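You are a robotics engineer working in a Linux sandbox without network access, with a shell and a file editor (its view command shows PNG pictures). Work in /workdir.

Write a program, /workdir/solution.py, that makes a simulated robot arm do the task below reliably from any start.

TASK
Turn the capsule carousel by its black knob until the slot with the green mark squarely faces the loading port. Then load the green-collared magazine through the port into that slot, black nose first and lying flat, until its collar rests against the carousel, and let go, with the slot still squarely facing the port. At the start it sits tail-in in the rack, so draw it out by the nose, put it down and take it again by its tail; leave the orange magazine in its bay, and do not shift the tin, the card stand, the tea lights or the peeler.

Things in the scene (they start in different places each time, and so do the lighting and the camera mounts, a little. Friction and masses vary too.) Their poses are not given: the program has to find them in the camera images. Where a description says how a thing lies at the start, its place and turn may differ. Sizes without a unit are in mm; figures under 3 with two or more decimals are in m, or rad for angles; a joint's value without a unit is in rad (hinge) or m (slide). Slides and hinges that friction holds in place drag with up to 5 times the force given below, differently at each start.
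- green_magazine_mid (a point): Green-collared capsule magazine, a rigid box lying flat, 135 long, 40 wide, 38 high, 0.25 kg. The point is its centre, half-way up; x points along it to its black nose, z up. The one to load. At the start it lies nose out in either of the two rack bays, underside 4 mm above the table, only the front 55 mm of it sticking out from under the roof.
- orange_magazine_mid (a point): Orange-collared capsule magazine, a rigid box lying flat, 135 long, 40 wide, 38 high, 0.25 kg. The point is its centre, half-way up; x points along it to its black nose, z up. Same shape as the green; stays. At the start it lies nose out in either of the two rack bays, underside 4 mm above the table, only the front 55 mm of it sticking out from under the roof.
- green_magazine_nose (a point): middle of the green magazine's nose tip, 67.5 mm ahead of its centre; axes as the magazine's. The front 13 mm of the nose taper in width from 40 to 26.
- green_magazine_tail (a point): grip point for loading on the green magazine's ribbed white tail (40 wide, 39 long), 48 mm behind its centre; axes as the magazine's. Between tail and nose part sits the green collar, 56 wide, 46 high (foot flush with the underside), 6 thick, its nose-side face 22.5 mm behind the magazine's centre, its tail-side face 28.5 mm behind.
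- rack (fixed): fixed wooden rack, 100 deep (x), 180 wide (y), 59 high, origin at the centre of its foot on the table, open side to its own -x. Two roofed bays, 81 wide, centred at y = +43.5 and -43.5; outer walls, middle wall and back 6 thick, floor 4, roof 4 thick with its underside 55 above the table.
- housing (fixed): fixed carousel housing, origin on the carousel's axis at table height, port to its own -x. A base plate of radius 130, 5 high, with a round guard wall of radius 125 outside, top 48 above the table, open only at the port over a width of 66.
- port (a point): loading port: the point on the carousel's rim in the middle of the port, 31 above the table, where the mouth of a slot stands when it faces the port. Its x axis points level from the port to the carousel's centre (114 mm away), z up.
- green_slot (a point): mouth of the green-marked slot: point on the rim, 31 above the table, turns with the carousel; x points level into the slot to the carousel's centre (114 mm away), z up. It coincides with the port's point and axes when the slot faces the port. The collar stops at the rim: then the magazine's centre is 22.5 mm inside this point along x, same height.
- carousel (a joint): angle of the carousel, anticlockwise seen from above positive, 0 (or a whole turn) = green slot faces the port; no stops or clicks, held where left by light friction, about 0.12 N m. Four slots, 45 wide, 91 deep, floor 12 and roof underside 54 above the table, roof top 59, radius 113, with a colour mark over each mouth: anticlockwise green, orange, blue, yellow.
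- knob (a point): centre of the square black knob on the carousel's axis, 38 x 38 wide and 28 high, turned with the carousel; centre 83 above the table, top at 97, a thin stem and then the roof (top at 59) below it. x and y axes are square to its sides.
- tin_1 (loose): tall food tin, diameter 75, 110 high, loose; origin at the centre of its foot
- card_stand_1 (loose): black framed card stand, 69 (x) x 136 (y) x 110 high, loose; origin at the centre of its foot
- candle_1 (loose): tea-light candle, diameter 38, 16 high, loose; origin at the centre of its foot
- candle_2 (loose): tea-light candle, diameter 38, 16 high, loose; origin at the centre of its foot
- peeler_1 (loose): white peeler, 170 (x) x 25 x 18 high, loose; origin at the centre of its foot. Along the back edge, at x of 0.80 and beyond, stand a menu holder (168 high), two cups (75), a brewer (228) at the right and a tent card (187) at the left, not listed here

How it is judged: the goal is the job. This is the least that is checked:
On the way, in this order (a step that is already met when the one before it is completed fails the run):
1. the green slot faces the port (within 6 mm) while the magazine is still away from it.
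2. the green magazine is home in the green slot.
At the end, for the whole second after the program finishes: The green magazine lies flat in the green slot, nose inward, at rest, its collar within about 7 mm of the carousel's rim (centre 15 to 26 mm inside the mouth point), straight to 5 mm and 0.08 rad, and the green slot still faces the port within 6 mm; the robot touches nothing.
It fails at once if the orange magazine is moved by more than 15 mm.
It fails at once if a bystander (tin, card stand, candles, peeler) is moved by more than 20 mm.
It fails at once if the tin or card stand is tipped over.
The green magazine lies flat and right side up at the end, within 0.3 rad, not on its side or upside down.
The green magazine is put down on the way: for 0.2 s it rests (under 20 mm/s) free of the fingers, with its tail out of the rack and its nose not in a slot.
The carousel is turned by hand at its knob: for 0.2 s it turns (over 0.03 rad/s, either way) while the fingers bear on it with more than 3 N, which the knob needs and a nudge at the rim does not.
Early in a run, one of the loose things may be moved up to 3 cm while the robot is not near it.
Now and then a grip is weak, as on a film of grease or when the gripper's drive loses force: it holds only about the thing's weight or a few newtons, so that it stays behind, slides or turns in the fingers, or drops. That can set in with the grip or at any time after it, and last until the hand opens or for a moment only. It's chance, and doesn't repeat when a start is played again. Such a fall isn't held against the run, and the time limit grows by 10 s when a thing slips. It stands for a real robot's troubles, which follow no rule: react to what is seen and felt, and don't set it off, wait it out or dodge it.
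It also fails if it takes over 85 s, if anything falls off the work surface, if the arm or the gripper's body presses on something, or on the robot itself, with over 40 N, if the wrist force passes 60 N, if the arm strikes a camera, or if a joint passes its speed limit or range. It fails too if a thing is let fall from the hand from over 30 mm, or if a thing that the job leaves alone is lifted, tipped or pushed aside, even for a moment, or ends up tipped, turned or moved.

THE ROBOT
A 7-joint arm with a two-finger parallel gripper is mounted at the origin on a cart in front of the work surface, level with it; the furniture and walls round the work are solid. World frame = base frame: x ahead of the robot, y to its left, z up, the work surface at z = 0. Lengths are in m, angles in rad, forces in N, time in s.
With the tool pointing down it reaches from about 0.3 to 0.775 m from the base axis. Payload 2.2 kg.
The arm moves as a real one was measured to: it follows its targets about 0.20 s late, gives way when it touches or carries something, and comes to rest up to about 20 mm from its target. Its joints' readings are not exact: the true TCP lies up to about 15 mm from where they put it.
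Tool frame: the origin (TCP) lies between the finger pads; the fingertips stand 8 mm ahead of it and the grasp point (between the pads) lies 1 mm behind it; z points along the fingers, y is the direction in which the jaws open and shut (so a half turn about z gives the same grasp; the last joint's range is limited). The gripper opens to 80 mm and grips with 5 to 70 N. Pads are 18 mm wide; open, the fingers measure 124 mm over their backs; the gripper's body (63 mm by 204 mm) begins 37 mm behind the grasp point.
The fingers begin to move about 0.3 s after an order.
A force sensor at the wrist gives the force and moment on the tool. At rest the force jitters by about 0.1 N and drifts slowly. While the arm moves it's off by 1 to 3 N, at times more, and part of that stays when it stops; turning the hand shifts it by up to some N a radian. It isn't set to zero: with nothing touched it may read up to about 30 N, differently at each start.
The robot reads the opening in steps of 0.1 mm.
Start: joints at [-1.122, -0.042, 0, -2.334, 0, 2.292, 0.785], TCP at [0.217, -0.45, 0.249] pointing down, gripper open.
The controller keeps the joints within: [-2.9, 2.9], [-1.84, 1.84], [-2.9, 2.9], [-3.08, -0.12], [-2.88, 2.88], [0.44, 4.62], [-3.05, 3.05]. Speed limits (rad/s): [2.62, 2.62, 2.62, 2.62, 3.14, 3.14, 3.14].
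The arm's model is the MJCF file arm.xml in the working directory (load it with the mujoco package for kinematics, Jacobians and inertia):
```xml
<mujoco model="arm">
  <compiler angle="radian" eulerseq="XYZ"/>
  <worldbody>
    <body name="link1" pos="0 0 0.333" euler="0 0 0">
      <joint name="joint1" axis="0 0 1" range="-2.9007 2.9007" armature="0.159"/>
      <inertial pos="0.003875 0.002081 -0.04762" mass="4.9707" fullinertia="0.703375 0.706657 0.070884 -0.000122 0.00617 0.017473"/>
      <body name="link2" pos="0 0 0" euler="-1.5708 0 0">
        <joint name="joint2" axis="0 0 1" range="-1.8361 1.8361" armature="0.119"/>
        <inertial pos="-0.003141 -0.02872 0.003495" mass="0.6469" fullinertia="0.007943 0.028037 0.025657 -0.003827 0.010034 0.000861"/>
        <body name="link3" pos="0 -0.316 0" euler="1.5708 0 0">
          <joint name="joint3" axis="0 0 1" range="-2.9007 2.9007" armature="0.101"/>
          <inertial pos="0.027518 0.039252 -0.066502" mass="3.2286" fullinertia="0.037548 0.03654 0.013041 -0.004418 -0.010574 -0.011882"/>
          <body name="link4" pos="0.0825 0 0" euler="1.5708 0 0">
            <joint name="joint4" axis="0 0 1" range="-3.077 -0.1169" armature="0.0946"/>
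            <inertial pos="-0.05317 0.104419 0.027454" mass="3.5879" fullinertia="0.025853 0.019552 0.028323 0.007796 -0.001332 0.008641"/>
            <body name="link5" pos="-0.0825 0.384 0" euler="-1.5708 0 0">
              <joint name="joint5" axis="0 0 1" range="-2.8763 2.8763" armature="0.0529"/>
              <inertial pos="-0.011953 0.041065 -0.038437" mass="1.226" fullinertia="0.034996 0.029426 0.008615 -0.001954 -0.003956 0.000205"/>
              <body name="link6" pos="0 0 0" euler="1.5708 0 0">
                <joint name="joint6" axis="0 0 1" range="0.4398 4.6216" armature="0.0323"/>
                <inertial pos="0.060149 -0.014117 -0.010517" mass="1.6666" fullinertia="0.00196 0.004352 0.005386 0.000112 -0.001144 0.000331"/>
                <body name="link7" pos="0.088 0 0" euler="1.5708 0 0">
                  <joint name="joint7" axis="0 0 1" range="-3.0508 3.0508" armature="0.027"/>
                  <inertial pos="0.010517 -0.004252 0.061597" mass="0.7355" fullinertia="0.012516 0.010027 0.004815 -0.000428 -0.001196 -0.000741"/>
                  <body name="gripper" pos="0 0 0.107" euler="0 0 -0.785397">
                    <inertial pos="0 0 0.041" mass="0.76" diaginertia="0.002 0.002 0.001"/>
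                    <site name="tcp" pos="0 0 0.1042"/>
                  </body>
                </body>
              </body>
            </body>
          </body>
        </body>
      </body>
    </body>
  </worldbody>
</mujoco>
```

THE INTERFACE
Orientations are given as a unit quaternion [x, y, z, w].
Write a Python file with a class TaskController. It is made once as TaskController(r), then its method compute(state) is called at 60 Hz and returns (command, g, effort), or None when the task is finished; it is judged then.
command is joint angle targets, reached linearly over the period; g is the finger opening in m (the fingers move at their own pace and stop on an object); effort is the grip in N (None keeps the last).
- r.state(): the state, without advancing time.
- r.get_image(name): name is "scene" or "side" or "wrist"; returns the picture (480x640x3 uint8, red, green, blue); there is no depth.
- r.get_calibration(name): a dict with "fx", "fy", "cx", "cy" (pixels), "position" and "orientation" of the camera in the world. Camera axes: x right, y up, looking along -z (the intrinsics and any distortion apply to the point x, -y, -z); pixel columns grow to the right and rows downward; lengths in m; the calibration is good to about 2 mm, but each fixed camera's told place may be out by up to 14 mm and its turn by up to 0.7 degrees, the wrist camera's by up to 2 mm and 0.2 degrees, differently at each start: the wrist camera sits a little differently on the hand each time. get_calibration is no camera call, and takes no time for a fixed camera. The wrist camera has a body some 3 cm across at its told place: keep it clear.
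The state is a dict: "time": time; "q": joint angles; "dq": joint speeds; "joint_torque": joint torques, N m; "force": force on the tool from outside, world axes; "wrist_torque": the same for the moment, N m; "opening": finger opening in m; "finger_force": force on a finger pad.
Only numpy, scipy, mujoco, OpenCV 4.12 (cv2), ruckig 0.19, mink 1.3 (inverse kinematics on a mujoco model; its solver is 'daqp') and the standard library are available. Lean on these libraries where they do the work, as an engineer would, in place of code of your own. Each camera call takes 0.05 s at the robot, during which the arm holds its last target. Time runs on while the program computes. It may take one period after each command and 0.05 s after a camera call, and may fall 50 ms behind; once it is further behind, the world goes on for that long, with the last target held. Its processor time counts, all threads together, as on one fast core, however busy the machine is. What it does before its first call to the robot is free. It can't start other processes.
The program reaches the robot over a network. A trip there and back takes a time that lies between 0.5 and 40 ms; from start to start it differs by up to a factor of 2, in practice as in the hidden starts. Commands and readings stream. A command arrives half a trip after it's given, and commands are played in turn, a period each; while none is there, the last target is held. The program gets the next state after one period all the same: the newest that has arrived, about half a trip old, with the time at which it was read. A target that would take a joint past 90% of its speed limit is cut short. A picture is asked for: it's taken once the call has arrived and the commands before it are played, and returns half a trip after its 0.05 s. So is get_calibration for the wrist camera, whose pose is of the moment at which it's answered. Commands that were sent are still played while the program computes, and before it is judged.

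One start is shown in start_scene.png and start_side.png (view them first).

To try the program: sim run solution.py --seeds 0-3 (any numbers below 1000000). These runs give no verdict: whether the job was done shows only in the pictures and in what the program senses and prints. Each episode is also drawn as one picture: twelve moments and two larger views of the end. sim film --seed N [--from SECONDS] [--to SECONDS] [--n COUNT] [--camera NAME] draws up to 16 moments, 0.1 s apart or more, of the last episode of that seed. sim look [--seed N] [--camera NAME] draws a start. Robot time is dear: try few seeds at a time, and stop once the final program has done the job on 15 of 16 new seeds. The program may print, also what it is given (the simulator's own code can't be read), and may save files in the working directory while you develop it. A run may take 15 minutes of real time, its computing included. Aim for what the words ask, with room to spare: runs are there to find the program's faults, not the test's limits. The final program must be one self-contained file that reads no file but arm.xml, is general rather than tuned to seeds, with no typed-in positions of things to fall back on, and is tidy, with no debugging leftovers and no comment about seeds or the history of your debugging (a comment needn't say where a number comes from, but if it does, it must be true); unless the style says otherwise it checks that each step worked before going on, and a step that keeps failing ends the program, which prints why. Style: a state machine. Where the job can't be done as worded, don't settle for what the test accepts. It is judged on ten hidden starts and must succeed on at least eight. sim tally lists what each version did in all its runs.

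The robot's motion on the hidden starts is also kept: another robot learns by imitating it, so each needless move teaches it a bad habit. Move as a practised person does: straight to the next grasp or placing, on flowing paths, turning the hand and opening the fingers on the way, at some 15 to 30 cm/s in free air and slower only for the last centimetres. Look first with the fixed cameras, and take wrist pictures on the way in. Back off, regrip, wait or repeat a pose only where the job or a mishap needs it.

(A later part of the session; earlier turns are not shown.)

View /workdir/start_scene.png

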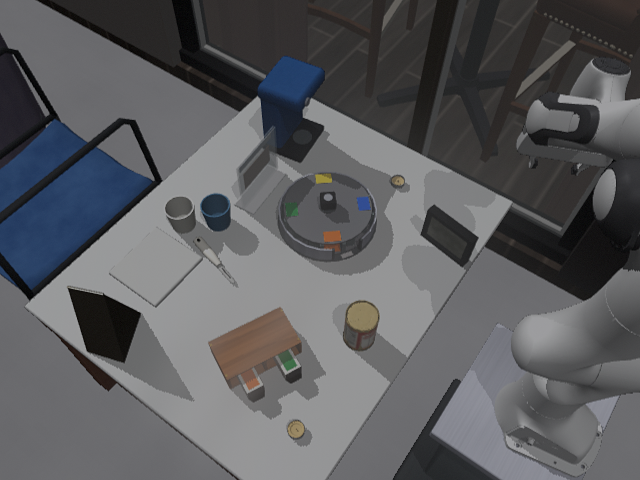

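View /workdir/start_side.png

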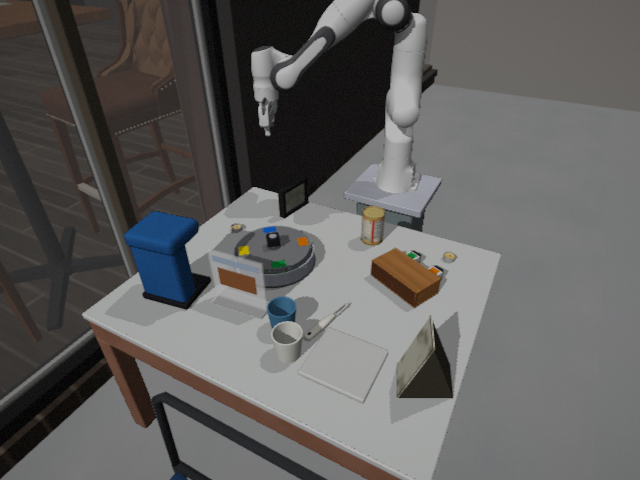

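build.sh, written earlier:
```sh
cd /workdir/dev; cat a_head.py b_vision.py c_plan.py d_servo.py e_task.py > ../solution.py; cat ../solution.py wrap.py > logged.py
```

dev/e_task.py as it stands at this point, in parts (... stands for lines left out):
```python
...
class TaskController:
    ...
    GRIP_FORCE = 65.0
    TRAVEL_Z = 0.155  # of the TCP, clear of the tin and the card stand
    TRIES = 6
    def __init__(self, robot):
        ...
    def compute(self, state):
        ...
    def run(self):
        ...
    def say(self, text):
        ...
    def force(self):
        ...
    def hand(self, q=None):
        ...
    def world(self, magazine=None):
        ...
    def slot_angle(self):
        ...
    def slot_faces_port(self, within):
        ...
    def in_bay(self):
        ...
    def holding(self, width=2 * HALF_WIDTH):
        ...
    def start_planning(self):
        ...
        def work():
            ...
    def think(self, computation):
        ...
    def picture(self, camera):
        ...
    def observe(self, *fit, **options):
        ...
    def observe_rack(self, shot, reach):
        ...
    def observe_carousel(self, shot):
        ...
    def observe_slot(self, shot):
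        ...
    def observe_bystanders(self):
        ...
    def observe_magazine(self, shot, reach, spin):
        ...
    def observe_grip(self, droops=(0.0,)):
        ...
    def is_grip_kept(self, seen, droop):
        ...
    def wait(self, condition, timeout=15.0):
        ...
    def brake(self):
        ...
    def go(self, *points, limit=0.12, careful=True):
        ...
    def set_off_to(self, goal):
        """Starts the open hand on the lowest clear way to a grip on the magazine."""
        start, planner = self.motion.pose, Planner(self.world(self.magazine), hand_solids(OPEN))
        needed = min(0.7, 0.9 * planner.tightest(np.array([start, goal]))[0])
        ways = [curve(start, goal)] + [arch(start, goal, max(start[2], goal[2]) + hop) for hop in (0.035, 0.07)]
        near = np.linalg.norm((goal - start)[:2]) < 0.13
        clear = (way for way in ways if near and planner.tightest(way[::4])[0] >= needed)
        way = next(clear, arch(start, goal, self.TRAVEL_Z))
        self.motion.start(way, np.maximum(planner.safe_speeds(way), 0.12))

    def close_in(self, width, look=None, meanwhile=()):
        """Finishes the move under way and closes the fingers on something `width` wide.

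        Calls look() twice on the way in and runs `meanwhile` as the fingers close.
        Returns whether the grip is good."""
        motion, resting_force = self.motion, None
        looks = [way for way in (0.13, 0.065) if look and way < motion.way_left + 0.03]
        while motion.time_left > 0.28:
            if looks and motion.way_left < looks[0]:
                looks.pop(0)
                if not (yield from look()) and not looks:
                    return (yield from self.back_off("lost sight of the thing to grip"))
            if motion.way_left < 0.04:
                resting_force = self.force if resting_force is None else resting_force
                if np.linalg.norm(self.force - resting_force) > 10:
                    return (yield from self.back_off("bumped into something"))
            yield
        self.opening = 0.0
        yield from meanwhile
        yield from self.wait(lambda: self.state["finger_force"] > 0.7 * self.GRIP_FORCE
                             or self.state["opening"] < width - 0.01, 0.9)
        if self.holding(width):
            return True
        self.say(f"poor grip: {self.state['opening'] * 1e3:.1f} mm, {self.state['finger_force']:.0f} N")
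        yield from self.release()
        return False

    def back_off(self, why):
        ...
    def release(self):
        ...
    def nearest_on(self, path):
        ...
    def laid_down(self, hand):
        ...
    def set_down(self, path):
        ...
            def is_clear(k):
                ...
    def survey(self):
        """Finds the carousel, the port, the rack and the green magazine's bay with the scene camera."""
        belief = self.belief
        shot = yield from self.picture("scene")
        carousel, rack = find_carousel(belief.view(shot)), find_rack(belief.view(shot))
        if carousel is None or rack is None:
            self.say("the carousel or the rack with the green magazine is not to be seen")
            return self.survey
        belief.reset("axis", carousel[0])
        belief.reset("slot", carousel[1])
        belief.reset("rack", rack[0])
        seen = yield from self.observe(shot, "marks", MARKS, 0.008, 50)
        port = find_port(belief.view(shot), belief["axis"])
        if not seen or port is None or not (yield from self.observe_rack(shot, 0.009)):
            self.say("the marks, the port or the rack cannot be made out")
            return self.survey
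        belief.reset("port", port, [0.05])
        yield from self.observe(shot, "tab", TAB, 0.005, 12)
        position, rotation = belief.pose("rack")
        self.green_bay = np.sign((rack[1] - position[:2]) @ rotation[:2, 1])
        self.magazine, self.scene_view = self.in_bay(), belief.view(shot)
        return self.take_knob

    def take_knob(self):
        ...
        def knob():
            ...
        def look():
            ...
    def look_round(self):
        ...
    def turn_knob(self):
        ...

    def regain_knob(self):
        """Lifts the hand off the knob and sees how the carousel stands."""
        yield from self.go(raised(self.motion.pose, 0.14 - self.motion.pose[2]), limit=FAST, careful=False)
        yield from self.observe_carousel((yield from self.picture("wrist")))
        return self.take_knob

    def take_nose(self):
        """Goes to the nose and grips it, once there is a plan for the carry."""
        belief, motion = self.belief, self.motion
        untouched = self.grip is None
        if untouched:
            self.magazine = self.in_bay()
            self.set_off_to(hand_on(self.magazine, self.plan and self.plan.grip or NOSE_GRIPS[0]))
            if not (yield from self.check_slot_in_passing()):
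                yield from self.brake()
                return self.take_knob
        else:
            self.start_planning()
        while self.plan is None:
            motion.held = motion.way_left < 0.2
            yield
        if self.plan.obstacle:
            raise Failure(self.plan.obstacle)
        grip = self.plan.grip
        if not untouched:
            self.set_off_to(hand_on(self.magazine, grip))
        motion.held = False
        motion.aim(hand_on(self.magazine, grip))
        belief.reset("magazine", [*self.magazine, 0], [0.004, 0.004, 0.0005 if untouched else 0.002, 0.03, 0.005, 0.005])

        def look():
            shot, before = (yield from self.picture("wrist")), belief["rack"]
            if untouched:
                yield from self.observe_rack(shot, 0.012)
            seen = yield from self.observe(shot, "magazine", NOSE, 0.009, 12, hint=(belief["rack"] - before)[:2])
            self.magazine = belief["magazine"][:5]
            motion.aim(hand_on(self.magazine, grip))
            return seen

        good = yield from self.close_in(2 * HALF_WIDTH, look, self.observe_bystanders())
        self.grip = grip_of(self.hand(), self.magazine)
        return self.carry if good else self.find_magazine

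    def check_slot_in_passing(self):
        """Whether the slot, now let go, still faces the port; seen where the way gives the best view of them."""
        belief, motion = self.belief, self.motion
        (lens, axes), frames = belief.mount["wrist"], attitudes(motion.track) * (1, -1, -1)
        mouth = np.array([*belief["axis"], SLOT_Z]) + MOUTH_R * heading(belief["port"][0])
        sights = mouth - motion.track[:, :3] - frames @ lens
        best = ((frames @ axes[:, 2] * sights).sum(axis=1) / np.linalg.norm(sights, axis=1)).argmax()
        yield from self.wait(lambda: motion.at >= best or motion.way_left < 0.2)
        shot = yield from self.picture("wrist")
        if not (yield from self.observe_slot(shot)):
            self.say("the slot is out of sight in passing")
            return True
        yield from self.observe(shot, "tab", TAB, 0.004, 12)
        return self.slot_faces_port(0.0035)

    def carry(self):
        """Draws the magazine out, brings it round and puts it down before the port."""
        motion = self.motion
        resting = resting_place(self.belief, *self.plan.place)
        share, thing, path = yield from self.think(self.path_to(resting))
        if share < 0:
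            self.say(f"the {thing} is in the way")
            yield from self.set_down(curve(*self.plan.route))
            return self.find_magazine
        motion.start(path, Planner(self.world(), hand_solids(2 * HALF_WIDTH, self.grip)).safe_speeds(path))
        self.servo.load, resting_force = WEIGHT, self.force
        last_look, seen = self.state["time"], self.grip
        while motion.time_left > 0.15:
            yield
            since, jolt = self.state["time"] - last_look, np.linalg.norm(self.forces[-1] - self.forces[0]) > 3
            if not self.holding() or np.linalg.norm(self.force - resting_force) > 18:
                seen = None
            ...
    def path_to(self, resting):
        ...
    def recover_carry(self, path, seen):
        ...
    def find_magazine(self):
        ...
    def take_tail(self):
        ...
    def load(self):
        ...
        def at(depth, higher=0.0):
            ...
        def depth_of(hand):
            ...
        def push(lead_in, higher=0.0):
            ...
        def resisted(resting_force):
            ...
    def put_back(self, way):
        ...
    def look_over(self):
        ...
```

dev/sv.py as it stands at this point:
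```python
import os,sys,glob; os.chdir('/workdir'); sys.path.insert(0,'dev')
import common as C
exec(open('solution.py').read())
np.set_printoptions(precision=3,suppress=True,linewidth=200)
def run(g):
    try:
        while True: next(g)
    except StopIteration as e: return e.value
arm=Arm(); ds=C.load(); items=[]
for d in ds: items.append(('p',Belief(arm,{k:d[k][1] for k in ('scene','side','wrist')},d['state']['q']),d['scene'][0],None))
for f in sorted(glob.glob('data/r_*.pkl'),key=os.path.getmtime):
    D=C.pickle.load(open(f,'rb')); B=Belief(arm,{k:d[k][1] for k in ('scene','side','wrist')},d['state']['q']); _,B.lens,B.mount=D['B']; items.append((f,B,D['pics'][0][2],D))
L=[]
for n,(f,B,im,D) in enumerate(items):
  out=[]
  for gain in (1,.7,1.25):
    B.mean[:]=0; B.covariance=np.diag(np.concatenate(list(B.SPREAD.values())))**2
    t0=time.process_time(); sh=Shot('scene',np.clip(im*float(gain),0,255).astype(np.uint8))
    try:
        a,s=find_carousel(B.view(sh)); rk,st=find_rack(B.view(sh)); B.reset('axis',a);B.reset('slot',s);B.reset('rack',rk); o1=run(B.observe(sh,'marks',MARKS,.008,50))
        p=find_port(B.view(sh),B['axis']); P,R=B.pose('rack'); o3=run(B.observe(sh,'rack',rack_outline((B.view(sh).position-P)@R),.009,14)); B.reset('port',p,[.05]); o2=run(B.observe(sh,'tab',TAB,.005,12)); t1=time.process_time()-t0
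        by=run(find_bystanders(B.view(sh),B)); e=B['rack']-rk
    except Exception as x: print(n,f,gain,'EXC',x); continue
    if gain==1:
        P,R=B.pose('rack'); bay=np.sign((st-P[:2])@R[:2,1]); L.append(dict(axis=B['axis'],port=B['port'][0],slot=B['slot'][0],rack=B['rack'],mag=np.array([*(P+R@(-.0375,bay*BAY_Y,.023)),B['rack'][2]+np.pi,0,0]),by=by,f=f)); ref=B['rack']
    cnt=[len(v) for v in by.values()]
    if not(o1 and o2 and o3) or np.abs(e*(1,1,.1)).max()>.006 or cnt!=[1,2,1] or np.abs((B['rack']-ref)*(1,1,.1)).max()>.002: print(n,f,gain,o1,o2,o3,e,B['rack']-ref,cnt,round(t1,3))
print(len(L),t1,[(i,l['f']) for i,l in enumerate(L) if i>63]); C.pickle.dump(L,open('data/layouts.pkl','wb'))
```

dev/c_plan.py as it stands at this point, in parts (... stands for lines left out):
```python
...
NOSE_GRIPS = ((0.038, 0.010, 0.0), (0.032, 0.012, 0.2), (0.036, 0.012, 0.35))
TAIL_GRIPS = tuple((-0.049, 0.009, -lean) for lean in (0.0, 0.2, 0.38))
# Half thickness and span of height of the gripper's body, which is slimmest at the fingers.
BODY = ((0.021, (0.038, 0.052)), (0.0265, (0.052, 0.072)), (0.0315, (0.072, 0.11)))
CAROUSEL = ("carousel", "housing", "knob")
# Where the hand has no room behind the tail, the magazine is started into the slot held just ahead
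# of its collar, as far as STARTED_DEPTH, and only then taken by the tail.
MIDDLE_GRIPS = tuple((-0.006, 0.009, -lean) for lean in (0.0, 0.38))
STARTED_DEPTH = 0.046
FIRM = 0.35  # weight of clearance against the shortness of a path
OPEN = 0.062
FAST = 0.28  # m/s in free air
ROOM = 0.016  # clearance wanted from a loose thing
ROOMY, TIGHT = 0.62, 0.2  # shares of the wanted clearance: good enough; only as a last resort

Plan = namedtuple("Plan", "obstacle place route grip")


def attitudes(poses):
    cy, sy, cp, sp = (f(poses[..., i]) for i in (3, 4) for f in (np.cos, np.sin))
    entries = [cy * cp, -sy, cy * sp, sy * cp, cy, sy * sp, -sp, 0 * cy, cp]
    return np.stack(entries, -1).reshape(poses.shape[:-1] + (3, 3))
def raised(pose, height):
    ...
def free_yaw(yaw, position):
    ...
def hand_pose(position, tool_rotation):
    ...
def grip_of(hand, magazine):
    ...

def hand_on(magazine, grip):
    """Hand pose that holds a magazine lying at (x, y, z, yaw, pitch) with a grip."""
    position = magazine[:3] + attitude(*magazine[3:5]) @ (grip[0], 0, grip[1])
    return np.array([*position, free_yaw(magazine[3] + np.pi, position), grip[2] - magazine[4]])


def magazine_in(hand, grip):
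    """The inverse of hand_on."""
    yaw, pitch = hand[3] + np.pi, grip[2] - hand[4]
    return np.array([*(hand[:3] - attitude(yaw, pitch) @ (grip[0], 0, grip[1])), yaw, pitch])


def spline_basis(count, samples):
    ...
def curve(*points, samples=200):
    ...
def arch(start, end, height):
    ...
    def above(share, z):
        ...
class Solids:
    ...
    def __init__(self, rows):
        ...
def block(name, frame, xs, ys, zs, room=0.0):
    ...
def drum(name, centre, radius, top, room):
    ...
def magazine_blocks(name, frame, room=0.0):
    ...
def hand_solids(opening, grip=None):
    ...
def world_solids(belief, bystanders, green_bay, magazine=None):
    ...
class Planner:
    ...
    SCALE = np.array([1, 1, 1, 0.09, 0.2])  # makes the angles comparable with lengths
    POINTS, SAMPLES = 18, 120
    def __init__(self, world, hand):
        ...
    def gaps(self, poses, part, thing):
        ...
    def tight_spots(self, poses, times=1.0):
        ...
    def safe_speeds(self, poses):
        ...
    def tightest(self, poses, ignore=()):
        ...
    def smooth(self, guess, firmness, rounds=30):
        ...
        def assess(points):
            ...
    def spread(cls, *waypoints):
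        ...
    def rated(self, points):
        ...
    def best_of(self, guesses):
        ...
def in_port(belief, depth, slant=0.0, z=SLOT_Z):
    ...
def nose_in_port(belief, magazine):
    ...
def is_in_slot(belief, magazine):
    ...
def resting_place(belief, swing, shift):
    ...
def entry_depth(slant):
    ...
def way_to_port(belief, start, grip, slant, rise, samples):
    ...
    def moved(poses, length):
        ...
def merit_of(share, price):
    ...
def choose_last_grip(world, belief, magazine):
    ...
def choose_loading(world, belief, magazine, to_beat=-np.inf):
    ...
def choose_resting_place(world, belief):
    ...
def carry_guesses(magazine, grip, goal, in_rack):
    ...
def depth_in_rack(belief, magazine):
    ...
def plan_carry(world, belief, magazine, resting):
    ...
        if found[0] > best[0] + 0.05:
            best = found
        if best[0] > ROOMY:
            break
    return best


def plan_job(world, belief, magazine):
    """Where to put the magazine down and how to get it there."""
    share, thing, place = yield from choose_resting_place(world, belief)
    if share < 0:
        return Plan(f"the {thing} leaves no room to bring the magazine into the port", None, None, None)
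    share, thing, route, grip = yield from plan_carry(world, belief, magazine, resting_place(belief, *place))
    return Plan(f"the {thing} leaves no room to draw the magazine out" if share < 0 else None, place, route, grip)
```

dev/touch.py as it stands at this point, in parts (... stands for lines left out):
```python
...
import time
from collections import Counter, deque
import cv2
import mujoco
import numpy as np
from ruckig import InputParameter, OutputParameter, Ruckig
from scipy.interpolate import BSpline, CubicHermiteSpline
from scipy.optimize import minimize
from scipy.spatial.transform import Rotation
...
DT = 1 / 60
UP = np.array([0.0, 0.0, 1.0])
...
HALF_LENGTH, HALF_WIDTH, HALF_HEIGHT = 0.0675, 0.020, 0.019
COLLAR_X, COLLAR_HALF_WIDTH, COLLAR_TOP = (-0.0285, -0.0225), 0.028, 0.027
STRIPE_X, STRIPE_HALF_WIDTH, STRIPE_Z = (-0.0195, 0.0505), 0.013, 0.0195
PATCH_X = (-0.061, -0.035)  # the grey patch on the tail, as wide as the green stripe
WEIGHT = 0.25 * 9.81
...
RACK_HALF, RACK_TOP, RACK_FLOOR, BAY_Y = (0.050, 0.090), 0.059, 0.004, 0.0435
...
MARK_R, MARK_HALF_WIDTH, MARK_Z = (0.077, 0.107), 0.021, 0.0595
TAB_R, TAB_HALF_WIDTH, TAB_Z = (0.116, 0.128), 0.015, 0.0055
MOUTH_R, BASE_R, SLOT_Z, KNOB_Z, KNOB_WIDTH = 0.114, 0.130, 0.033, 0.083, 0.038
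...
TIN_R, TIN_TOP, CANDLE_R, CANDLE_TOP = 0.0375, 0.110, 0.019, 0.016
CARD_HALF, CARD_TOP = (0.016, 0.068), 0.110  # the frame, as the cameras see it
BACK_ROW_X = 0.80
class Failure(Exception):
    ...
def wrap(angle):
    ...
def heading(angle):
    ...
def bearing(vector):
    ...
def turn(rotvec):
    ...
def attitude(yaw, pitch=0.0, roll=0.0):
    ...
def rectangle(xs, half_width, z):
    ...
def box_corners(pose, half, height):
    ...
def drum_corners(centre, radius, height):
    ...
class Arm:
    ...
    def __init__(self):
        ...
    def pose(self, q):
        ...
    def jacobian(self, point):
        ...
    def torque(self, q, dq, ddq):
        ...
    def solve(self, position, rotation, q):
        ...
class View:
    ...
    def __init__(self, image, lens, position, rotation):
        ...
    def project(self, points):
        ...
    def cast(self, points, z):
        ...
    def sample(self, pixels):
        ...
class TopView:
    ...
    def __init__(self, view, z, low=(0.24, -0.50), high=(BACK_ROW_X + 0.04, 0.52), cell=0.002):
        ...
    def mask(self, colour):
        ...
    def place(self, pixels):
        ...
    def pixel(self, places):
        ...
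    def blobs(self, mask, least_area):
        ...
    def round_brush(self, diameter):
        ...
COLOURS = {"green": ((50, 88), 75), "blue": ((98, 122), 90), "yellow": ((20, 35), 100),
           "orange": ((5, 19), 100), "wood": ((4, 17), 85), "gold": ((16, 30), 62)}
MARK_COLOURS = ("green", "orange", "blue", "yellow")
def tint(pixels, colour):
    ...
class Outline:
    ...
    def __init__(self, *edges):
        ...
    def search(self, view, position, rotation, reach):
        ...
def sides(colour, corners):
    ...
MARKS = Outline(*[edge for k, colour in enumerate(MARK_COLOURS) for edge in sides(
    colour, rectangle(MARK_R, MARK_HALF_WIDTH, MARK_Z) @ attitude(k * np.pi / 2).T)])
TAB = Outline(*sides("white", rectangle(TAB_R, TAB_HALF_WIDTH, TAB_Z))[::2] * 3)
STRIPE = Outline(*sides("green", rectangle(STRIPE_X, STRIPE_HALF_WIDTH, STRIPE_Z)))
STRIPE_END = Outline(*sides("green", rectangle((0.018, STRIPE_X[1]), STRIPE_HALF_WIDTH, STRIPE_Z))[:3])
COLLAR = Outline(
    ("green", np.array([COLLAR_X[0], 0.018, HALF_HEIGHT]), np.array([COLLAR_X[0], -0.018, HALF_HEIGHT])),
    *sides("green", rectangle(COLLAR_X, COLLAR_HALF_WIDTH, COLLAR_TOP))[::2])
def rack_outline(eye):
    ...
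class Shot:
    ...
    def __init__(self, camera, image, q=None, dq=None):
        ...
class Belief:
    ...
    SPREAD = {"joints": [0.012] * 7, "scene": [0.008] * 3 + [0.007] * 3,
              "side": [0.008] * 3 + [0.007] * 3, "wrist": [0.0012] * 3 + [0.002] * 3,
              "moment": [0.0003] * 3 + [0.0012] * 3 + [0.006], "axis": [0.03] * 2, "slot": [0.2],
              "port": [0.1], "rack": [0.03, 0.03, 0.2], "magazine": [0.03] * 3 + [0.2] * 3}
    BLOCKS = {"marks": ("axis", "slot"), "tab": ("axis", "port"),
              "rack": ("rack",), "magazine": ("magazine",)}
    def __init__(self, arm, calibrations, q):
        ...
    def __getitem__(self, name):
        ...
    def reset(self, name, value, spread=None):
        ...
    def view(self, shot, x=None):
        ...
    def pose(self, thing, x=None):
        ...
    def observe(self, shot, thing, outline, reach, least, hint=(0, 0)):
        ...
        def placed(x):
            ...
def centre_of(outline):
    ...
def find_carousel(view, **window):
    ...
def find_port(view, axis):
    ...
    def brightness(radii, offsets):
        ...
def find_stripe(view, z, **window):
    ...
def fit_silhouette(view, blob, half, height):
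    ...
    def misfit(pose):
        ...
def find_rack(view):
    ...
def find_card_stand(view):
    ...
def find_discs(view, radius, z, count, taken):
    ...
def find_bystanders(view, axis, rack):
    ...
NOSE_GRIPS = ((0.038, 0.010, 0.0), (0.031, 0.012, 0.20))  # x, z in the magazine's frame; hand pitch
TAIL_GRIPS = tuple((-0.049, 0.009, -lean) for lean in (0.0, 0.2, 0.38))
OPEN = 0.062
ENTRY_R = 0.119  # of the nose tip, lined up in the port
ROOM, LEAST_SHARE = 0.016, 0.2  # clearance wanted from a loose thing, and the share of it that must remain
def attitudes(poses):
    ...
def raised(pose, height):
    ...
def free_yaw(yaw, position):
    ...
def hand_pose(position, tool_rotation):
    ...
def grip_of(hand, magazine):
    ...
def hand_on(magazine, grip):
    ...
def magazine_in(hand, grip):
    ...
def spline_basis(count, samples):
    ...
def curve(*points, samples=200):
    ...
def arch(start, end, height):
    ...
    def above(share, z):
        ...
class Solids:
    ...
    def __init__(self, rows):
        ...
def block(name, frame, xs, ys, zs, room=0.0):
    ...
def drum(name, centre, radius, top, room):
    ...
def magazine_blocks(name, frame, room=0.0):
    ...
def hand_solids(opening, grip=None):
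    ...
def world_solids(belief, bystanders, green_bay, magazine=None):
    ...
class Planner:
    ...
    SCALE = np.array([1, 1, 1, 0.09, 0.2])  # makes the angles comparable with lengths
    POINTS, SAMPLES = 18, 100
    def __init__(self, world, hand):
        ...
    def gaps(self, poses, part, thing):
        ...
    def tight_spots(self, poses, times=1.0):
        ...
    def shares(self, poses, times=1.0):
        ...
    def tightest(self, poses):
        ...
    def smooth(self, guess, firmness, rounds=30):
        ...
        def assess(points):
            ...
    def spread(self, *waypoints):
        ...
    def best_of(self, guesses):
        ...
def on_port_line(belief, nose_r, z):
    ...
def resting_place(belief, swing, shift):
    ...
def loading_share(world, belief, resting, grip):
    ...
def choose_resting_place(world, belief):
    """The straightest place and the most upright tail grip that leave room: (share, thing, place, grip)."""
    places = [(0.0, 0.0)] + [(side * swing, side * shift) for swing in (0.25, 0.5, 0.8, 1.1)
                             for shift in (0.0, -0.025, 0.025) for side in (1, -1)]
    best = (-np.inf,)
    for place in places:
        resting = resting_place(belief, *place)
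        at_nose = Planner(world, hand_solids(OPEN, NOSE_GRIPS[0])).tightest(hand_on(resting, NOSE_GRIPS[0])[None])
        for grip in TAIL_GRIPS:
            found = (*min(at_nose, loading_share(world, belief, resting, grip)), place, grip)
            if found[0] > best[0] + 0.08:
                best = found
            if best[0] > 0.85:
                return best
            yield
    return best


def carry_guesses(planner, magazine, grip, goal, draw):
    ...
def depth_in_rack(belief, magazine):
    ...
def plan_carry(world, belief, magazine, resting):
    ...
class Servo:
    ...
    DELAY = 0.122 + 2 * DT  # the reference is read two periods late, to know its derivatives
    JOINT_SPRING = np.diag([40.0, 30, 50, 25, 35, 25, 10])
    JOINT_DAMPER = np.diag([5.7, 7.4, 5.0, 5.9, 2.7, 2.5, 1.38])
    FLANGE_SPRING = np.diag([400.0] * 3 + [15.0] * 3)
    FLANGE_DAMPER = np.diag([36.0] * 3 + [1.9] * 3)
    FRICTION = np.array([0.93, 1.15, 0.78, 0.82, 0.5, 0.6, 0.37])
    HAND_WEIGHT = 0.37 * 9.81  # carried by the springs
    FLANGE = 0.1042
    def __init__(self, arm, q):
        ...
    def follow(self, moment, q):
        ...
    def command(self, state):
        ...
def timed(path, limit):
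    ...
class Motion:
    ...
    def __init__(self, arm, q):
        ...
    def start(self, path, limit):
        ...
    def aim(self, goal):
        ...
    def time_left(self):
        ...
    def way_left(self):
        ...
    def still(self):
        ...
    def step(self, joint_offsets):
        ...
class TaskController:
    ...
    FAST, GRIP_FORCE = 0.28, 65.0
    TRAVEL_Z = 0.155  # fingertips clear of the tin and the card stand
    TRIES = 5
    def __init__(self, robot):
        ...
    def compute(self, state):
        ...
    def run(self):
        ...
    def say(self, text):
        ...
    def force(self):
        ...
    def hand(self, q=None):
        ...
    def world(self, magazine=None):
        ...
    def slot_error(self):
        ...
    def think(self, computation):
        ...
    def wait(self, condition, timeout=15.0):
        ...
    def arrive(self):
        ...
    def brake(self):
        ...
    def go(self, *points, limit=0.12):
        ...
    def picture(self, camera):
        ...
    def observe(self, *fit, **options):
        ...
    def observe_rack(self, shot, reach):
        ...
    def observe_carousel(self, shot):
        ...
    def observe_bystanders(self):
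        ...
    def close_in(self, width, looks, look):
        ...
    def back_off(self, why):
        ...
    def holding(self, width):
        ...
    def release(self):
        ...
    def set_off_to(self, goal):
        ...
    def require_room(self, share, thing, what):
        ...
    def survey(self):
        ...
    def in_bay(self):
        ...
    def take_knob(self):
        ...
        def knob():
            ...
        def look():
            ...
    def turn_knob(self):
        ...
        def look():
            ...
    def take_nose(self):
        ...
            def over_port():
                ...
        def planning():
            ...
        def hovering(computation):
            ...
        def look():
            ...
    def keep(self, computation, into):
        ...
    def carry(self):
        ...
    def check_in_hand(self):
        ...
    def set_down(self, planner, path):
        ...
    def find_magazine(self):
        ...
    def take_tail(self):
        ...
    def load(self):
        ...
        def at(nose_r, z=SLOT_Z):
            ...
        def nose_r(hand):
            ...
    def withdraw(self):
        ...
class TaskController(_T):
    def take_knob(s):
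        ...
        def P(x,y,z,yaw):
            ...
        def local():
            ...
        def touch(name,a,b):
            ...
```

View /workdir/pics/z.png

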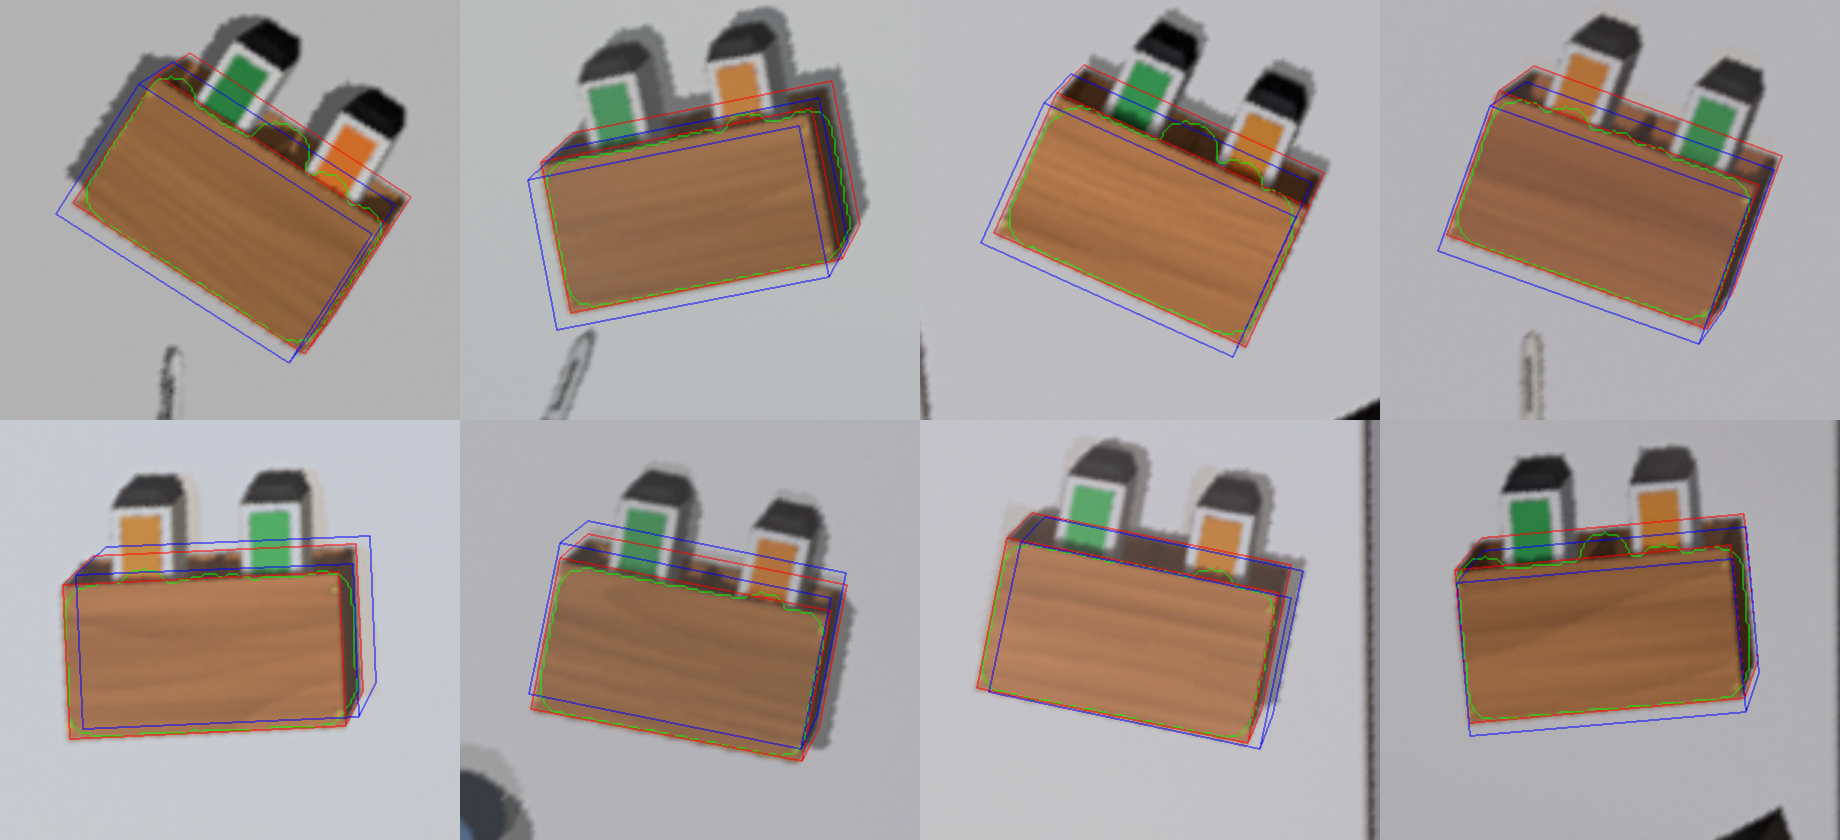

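```bash
cd /workdir/dev; python - <<'E'
s=open('e_task.py').read()
a=s.index('        carousel, rack = find_carousel'); b=s.index('        belief.reset("port", port, [0.05])')
s=s[:a]+'''        carousel = find_carousel(belief.view(shot))
        if carousel is not None:
            belief.reset("axis", carousel[0])
            belief.reset("slot", carousel[1])
        if carousel is None or not (yield from self.observe(shot, "marks", MARKS, 0.008, 50)):
            self.say("the carousel's marks cannot be made out")
            return self.survey
        port, rack = find_port(belief.view(shot), belief["axis"]), find_rack(belief.view(shot))
        if rack is not None:
            belief.reset("rack", rack[0])
        if port is None or rack is None or not (yield from self.observe_rack(shot, 0.007)):
            self.say("the port or the rack with the green magazine cannot be made out")
            return self.survey
'''+s[b:]
open('e_task.py','w').write(s)
s=open('sv.py').read()
s=s.replace("rk,st=find_rack(B.view(sh)); B.reset('axis',a);B.reset('slot',s);B.reset('rack',rk); o1=run(B.observe(sh,'marks',MARKS,.008,50))","B.reset('axis',a);B.reset('slot',s); o1=run(B.observe(sh,'marks',MARKS,.008,50));rk,st=find_rack(B.view(sh));B.reset('rack',rk)").replace(".009,14",".007,14").replace(">.006 or",">.004 or")
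open('sv.py','w').write(s)
E
sh build.sh; python sv.py | cut -c1-150; python tp.py "range(81)" | awk '{ if ($0 ~ /FAIL/ || $3<0.3) print; else { for(i=1;i<NF;i++) if($i=="carry" && $(i+1)<0.35) print } }'
```

```text
28 p 1 True True True [ 0.002 -0.    -0.004] [0. 0. 0.] [1, 1, 1] 0.028
28 p 0.7 True True True [0.002 0.    0.   ] [ 0. -0.  0.] [1, 1, 1] 0.027
28 p 1.25 True True True [ 0.002 -0.    -0.001] [ 0.  0. -0.] [1, 1, 1] 0.028
34 p 1 True True True [ 0.004  0.    -0.   ] [0. 0. 0.] [1, 2, 1] 0.027
34 p 0.7 True True True [0.004 0.    0.001] [-0.  0.  0.] [1, 2, 1] 0.026
34 p 1.25 True True True [0.004 0.    0.003] [-0.  0.  0.] [1, 2, 1] 0.028
35 p 1 True True True [ 0.005  0.005 -0.006] [0. 0. 0.] [1, 2, 1] 0.027
35 p 0.7 True True True [ 0.005  0.004 -0.002] [-0. -0.  0.] [1, 2, 1] 0.028
35 p 1.25 True True True [ 0.005  0.005 -0.009] [-0.     0.    -0.001] [1, 2, 1] 0.027
40 p 1 True True True [ 0.001  0.001 -0.002] [0. 0. 0.] [1, 1, 1] 0.028
40 p 0.7 True True True [ 0.001  0.001 -0.   ] [-0. -0.  0.] [1, 1, 1] 0.026
40 p 1.25 True True True [ 0.001  0.001 -0.005] [ 0.     0.    -0.001] [1, 1, 1] 0.026
54 p 1 True True True [ 0.004  0.001 -0.002] [0. 0. 0.] [1, 2, 1] 0.027
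54 p 0.7 True True True [ 0.004  0.001 -0.005] [ 0.  0. -0.] [1, 2, 1] 0.028
54 p 1.25 True True True [ 0.004  0.001 -0.002] [ 0.  0. -0.] [1, 2, 1] 0.028
59 p 1 True True True [ 0.004  0.003 -0.002] [0. 0. 0.] [1, 2, 1] 0.026
59 p 1.25 True True True [ 0.004  0.003 -0.004] [-0. -0. -0.] [1, 2, 1] 0.026
73 data/r_3268.pkl 1 True True True [ 0.004  0.002 -0.005] [0. 0. 0.] [1, 2, 1] 0.025
73 data/r_3268.pkl 0.7 True True True [ 0.004  0.002 -0.001] [0. 0. 0.] [1, 2, 1] 0.025
73 data/r_3268.pkl 1.25 True True True [ 0.004  0.002 -0.002] [ 0.  0. -0.] [1, 2, 1] 0.025
80 data/r_706.pkl 1 True True True [ 0.004  0.003 -0.007] [0. 0. 0.] [1, 1, 1] 0.024
80 data/r_706.pkl 0.7 True True True [ 0.004  0.003 -0.01 ] [0. 0. 0.] [1, 1, 1] 0.024
80 data/r_706.pkl 1.25 True True True [ 0.004  0.003 -0.01 ] [ 0.  0. -0.] [1, 1, 1] 0.024
81 0.02363870900000009 [(64, 'data/r_7349.pkl'), (65, 'data/r_2328.pkl'), (66, 'data/r_16305.pkl'), (67, 'data/r_3425.pkl'), (68, 'data/r_7568.pkl'), 
2 rest 0.28 tin (0.25, -0.025) (-0.38, 0.25, 0.0, 'MID') | carry 0.77 tin 0.00 z 0.125 pitch [-0.107  0.091]  t 0.10 0.10 
3 rest -1.50 card stand (0.0, 0.0) (-0.0, 0.0, 0.0) | carry -1.27 card stand 0.00 z 0.117 pitch [-0.006  0.011]  t 0.23 0.87 FAIL
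14 rest 1.00  (0.0, 0.0) (-0.0, 0.0, 0.0) | carry -1.00 tin 0.35 z 0.134 pitch [0.345 0.469]  t 0.03 0.96 FAIL
35 rest -1.88 tin (0.0, 0.0) (-0.0, 0.0, 0.0) | carry -1.81 tin 0.00 z 0.285 pitch [-0.262  0.025]  t 0.21 0.62 FAIL
44 rest 0.05 card stand (0.0, 0.0) (-0.0, 0.0, 0.0) | carry 0.05 card stand 0.00 z 0.064 pitch [-0.     0.016]  t 0.25 1.29 
53 rest -1.16 tin (0.8, -0.025) (-0.2, 0.0, 0.06) | carry -0.77 tin 0.00 z 0.135 pitch [-0.027  0.037]  t 0.19 0.83 FAIL
57 rest 0.22 card stand (0.0, 0.0) (-0.0, 0.0, 0.0) | carry 0.22 card stand 0.00 z 0.062 pitch [-0.027  0.003]  t 0.24 1.03 
58 rest 0.93 tin (0.8, 0.0) (-0.38, 0.0, 0.06) | carry 0.17 tin 0.20 z 0.141 pitch [0.19 1.1 ]  t 0.10 1.14 
70 rest 0.28 tin (0.25, -0.025) (-0.38, 0.25, 0.0, 'MID') | carry 0.89 tin 0.00 z 0.101 pitch [0.    0.053]  t 0.11 0.11 
73 rest 0.21 tin (-0.5, -0.025) (-0.38, -0.12, 0.0, 'MID') | carry 0.76 tin 0.00 z 0.145 pitch [-0.084  0.002]  t 0.17 0.09 
77 rest 1.00  (0.8, -0.025) (-0.38, 0.0, 0.06) | carry -0.00 rack 0.20 z 0.139 pitch [0.182 0.566]  t 0.13 0.97 FAIL
```

```bash
cd /workdir/dev; python - <<'E'
s=open('c_plan.py').read()
s=s.replace('''FIRM = 0.35''','''# Where it has no room beside the nose, the hand turns lengthwise and draws the magazine out under its
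# fingertips, which press on the nose at SLIDE_X.
SLIDE_X, SLIDE_OPENING, SLIDE_FORCE = 0.044, 0.004, 8.0
FIRM = 0.35''')
s=s.replace('''Plan = namedtuple("Plan", "obstacle place route grip")''','''Plan = namedtuple("Plan", "obstacle place route grip slide", defaults=[None] * 5)''')
s=s.replace('''def magazine_in(hand''','''def fingertips_on(magazine, side):
    """Hand pose, a quarter turn to one side, with the fingertips on the nose."""
    position = magazine[:3] + attitude(*magazine[3:5]) @ (SLIDE_X, 0, HALF_HEIGHT + 0.008)
    return np.array([*position, free_yaw(magazine[3] + side * np.pi / 2, position), 0])


def magazine_in(hand''')
a=s.index('def plan_job')
s=s[:a]+'''def plan_slide(world, belief, magazine):
    """How to slide the magazine out to where its nose can be gripped: (share of clearance, side, length)."""
    alone = Planner(world, Solids(magazine_blocks("magazine", (np.zeros(3), np.eye(3)))))
    shut, open_ = Planner(world, hand_solids(SLIDE_OPENING)), Planner(world, hand_solids(OPEN))
    options = []
    for length in max(depth_in_rack(belief, magazine), 0) + np.arange(0.02, 0.11, 0.01):
        way = np.linspace(magazine, magazine + length * np.r_[heading(magazine[3]), 0, 0], 10)
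        short_of_it = raised(hand_on(way[-2], NOSE_GRIPS[0]), -RACK_FLOOR)
        share = min(alone.tightest(way)[0], open_.tightest(np.linspace(short_of_it, raised(short_of_it, 0.08), 4))[0])
        for side in (1, -1):
            hands = np.array([fingertips_on(pose, side) for pose in way])
            options.append((min(share, shut.tightest(hands)[0]), side, length))
        yield
    return max(options, key=lambda option: min(option[0], 0.9) - option[2])


def plan_job(world, belief, magazine):
    """Where to put the magazine down and how to get it there."""
    share, thing, place = yield from choose_resting_place(world, belief)
    if share < 0:
        return Plan(f"the {thing} leaves no room to bring the magazine into the port")
    share, thing, route, grip = yield from plan_carry(world, belief, magazine, resting_place(belief, *place))
    if share < TIGHT and depth_in_rack(belief, magazine) > 0:
        room, *slide = yield from plan_slide(world, belief, magazine)
        if room > max(share, 0) + TIGHT and thing in ("tin", "rack"):
            return Plan(slide=slide)
    return Plan(f"the {thing} leaves no room to draw the magazine out" if share < 0 else None, place, route, grip)


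'''
open('c_plan.py','w').write(s)

s=open('e_task.py').read()
a=s.index('    def close_in'); b=s.index('        self.opening = 0.0\n')
s=s[:a]+'''    def approach(self, look):
        """Goes on with the move under way until it is all but over, calling look() twice on the way in.

        Returns whether all went well."""
        motion, resting_force = self.motion, None
        looks = [way for way in (0.13, 0.065) if look and way < motion.way_left + 0.03]
        while motion.time_left > 0.28:
            if looks and motion.way_left < looks[0]:
                looks.pop(0)
                if not (yield from look()) and not looks:
                    return (yield from self.back_off("lost sight of the thing to take"))
            if motion.way_left < 0.04:
                resting_force = self.force if resting_force is None else resting_force
                if np.linalg.norm(self.force - resting_force) > 10:
                    return (yield from self.back_off("bumped into something"))
            yield
        return True

    def close_in(self, width, look=None, meanwhile=()):
        """Approaches something `width` wide and closes the fingers on it, running `meanwhile` as they close.

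        Returns whether the grip is good."""
        if not (yield from self.approach(look)):
            return False
'''+s[b:]
s=s.replace("Planner(self.world(self.magazine), hand_solids(OPEN))","Planner(self.world(self.magazine), hand_solids(self.opening))").replace("Starts the open hand on the lowest clear way to a grip on the magazine.","Starts the empty hand on the lowest clear way to the magazine.")
a=s.index('    def take_nose'); b=s.index('    def check_slot_in_passing')
s=s[:a]+'''    def take_nose(self):
        """Goes to the nose and grips it, once there is a plan for the carry."""
        motion, untouched = self.motion, self.grip is None
        if not untouched:
            self.start_planning()
        elif self.plan is None or self.plan.grip:
            self.magazine = self.in_bay()
            self.set_off_to(hand_on(self.magazine, self.plan.grip if self.plan else NOSE_GRIPS[0]))
            if not (yield from self.check_slot_in_passing()):
                yield from self.brake()
                return self.take_knob
        while self.plan is None:
            motion.held = motion.way_left < 0.2
            yield
        if self.plan.obstacle:
            raise Failure(self.plan.obstacle)
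        if self.plan.slide:
            yield from self.brake()
            return self.slide_out
        if not untouched:
            self.set_off_to(hand_on(self.magazine, self.plan.grip))
        motion.held = False
        look = self.nose_watch(lambda: hand_on(self.magazine, self.plan.grip))
        good = yield from self.close_in(2 * HALF_WIDTH, look, self.observe_bystanders())
        self.grip = grip_of(self.hand(), self.magazine)
        return self.carry if good else self.find_magazine

    def nose_watch(self, goal):
        """Returns a look() that finds the nose with the wrist camera and steers the move under way to goal()."""
        belief, untouched = self.belief, self.grip is None
        belief.reset("magazine", [*self.magazine, 0], [0.004, 0.004, 0.0005 if untouched else 0.002, 0.03, 0.005, 0.005])
        self.motion.aim(goal())

        def look():
            shot, before = (yield from self.picture("wrist")), belief["rack"]
            if untouched:
                yield from self.observe_rack(shot, 0.012)
            seen = yield from self.observe(shot, "magazine", NOSE, 0.009, 12, hint=(belief["rack"] - before)[:2])
            self.magazine = belief["magazine"][:5]
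            self.motion.aim(goal())
            return seen

        return look

    def slide_out(self):
        """Draws the magazine out by pressing on its nose, until there is room to grip it."""
        motion, servo, (side, length) = self.motion, self.servo, self.plan.slide
        self.opening = SLIDE_OPENING
        self.set_off_to(fingertips_on(self.magazine, side))
        if (yield from self.approach(self.nose_watch(lambda: fingertips_on(self.magazine, side)))):
            yield from self.wait(lambda: motion.still)
            stroke = length * np.r_[heading(self.magazine[3]), 0, 0]
            pressed, servo.free = raised(motion.pose, -RACK_FLOOR), np.zeros(7)
            motion.start(curve(motion.pose, pressed, pressed, pressed + stroke), 0.1)
            while not motion.still:
                servo.load = max(servo.load - 0.4, -SLIDE_FORCE)
                yield
            self.magazine = raised(self.magazine + stroke, HALF_HEIGHT - self.magazine[2])
        servo.load, servo.free, self.grip = 0.0, np.ones(7), NOSE_GRIPS[0]
        yield from self.go(raised(motion.pose, 0.14 - motion.pose[2]), limit=FAST, careful=False)
        self.opening = OPEN
        return self.look_over

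'''+s[b:]
open('e_task.py','w').write(s)
E
sh build.sh; cat > tq.py <<'E'
exec(open('tp.py').read().split('def draw')[0])
for n in eval(sys.argv[1]):
    l=L[n]; B=Belief(arm,{k:d[k][1] for k in ('scene','side','wrist')},d['state']['q'])
    for k in('axis','port','rack'): B.reset(k,l[k])
    P,R=B.pose('rack'); bay=np.sign(((l['mag'][:3]-P)@R)[1]); W=world_solids(B,l['by'],bay); m=l['mag'][:5]
    s=run(plan_slide(W,B,m)); m2=raised(m+s[2]*np.r_[heading(m[3]),0,0],-.004); p=run(plan_job(W,B,m))
    a=run(choose_resting_place(W,B)); print(n,s,p.obstacle,p.slide,run(choose_loading(W,B,m2)),run(plan_carry(W,B,m2,resting_place(B,*a[2])))[:2])
E
python tq.py 14,77,58,16,75,44
```

```text
14 (0.8867418919786879, -1, np.float64(0.12000000000000002)) None [-1, np.float64(0.12000000000000002)] (-5.988319178511555, -1.7483191785115544, 'tin', (-0.049, 0.009, -0.0), 0.0, 0.06) (0.47424042652963583, 'tea light')
77 (0.9190872552646125, -1, np.float64(0.15000000000000002)) None [-1, np.float64(0.15000000000000002)] (-6.00937081183059, -1.6933708118305901, 'tin', (-0.049, 0.009, -0.38), 0.0, 0.06) (0.5419877329136523, 'tin')
58 (-1.8124999999999998, 1, np.float64(0.15000000000000005)) None None (-6.490000000000001, -2.250000000000001, 'tin', (-0.049, 0.009, -0.0), 0.0, 0.06) (-1.535837488935139, 'tin')
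16 (1.0, -1, np.float64(0.15999999999999998)) None None (-5.366818175718515, -1.126818175718515, 'tin', (-0.049, 0.009, -0.0), 0.0, 0.06) (0.9369709261370818, 'tea light')
75 (-0.8889683642936053, 1, np.float64(0.16999999999999998)) None None (-6.846, -2.75, 'tin', (-0.049, 0.009, -0.0), 0.12, 0.0) (-0.843774827040671, 'tin')
44 (0.3747743344595603, 1, np.float64(0.10000000000000005)) None None (-5.6115622512372045, -1.3715622512372043, 'tin', (-0.049, 0.009, -0.0), 0.0, 0.06) (0.04751538286912049, 'card stand')
```

```bash
cd /workdir/dev; python - <<'E'
s=open('c_plan.py').read()
a=s.index('    share, thing, route, grip = yield from plan_carry'); b=s.index('    return Plan(f"the {thing} leaves no room to draw')
s=s[:a]+'''    resting = resting_place(belief, *place)
    share, thing, route, grip = yield from plan_carry(world, belief, magazine, resting)
    if share < TIGHT and depth_in_rack(belief, magazine) > 0:
        needed = max(share, 0) + TIGHT / 2
        room, side, length = yield from plan_slide(world, belief, magazine)
        if room > needed and (yield from plan_carry(world, belief, slid(magazine, length), resting))[0] > needed:
            return Plan(slide=(side, length))
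'''+s[b:]
s=s.replace('''def plan_slide(''','''def slid(magazine, length):
    """The magazine drawn along itself out of the rack, onto the table."""
    return np.array([*(magazine[:2] + length * heading(magazine[3])[:2]), HALF_HEIGHT, magazine[3], 0])


def plan_slide(''')
s=s.replace("way = np.linspace(magazine, magazine + length * np.r_[heading(magazine[3]), 0, 0], 10)","way = np.linspace(magazine, raised(slid(magazine, length), RACK_FLOOR), 10)")
s=s.replace("short_of_it = raised(hand_on(way[-2], NOSE_GRIPS[0]), -RACK_FLOOR)","short_of_it = hand_on(slid(magazine, length - 0.012), NOSE_GRIPS[0])")
open('c_plan.py','w').write(s)
s=open('e_task.py').read()
s=s.replace('''            stroke = length * np.r_[heading(self.magazine[3]), 0, 0]
''','''            self.magazine = slid(self.magazine, length)
''').replace("pressed, pressed, pressed + stroke), 0.1)","pressed, pressed, fingertips_on(self.magazine, side)), 0.1)").replace('''            self.magazine = raised(self.magazine + stroke, HALF_HEIGHT - self.magazine[2])
''','')
open('e_task.py','w').write(s)
E
sh build.sh; python tq.py 14,77,44; cd ..; sim run dev/logged.py --seeds 105
```

```text
14 (0.9686832053464141, -1, np.float64(0.12000000000000002)) None (-1, np.float64(0.12000000000000002)) (-5.988319178511555, -1.7483191785115544, 'tin', (-0.049, 0.009, -0.0), 0.0, 0.06) (0.47424042652963583, 'tea light')
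77 (0.6222113389938045, -1, np.float64(0.14)) None (-1, np.float64(0.14)) (-6.175123061271305, -1.9351230612713044, 'tin', (-0.049, 0.009, -0.0), 0.0, 0.06) (0.3992197789876554, 'tea light')
44 (0.40559030489342035, 1, np.float64(0.10000000000000005)) None None (-5.6115622512372045, -1.3715622512372043, 'tin', (-0.049, 0.009, -0.0), 0.0, 0.06) (0.04751538286912049, 'card stand')
seed 105: ran (33.71 s)
  peaks (forces smoothed over 0.04 s; joint_speed as a share of its limit): {'wrist_N': 8.5, 'joint_speed': 0.54}
  printed:
      0.0 s  survey
      0.1 s  take_knob
      4.1 s  #by True {'tin': [[419, 105]], 'tea light': [[551, -357], [331, 289]], 'card stand': [[365, -300, 1861]]}
      4.5 s  turn_knob
      7.5 s  the green slot is -1.0 mm from the port
      7.7 s  #by False {'tin': [[420, 105]], 'tea light': [[552, -357], [332, 289]], 'card stand': [[366, -300, 1861]]}
      8.1 s  take_nose
      8.3 s  slide_out
     14.8 s  look_over
     15.5 s  take_tail
     15.6 s  take_nose
     18.5 s  #by False {'tin': [[419, 106]], 'tea light': [[551, -357], [332, 290]], 'card stand': [[365, -299, 1861]]}
     19.0 s  carry
     19.0 s  #path 0.85 tea light place (0.8, -0.025) grip [0.038 0.01  0.001]
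     23.7 s  find_magazine
     23.8 s  take_tail
     26.0 s  load
     26.0 s  #tail [-0.049  0.01  -0.38 ] [0.0, 0.06]
     30.8 s  look_over
     32.2 s  the collar is 1.6 mm from the rim
     32.2 s  the green slot is -1.7 mm from the port
     32.2 s  done
    joints [ 0.0058  0.0051  0.0048 -0.0062  0.0328  0.0014 -0.0007] wrist [-0.0008 -0.0009 -0.0002  0.0004 -0.0009 -0.0001] scene [ 0.0034 -0.0004 -0.0039 -0.0049 -0.0018  0.0008]
    log r_6094
seed 105 drawn, picture: /workdir/pics/film_84_105.png
1 run
```

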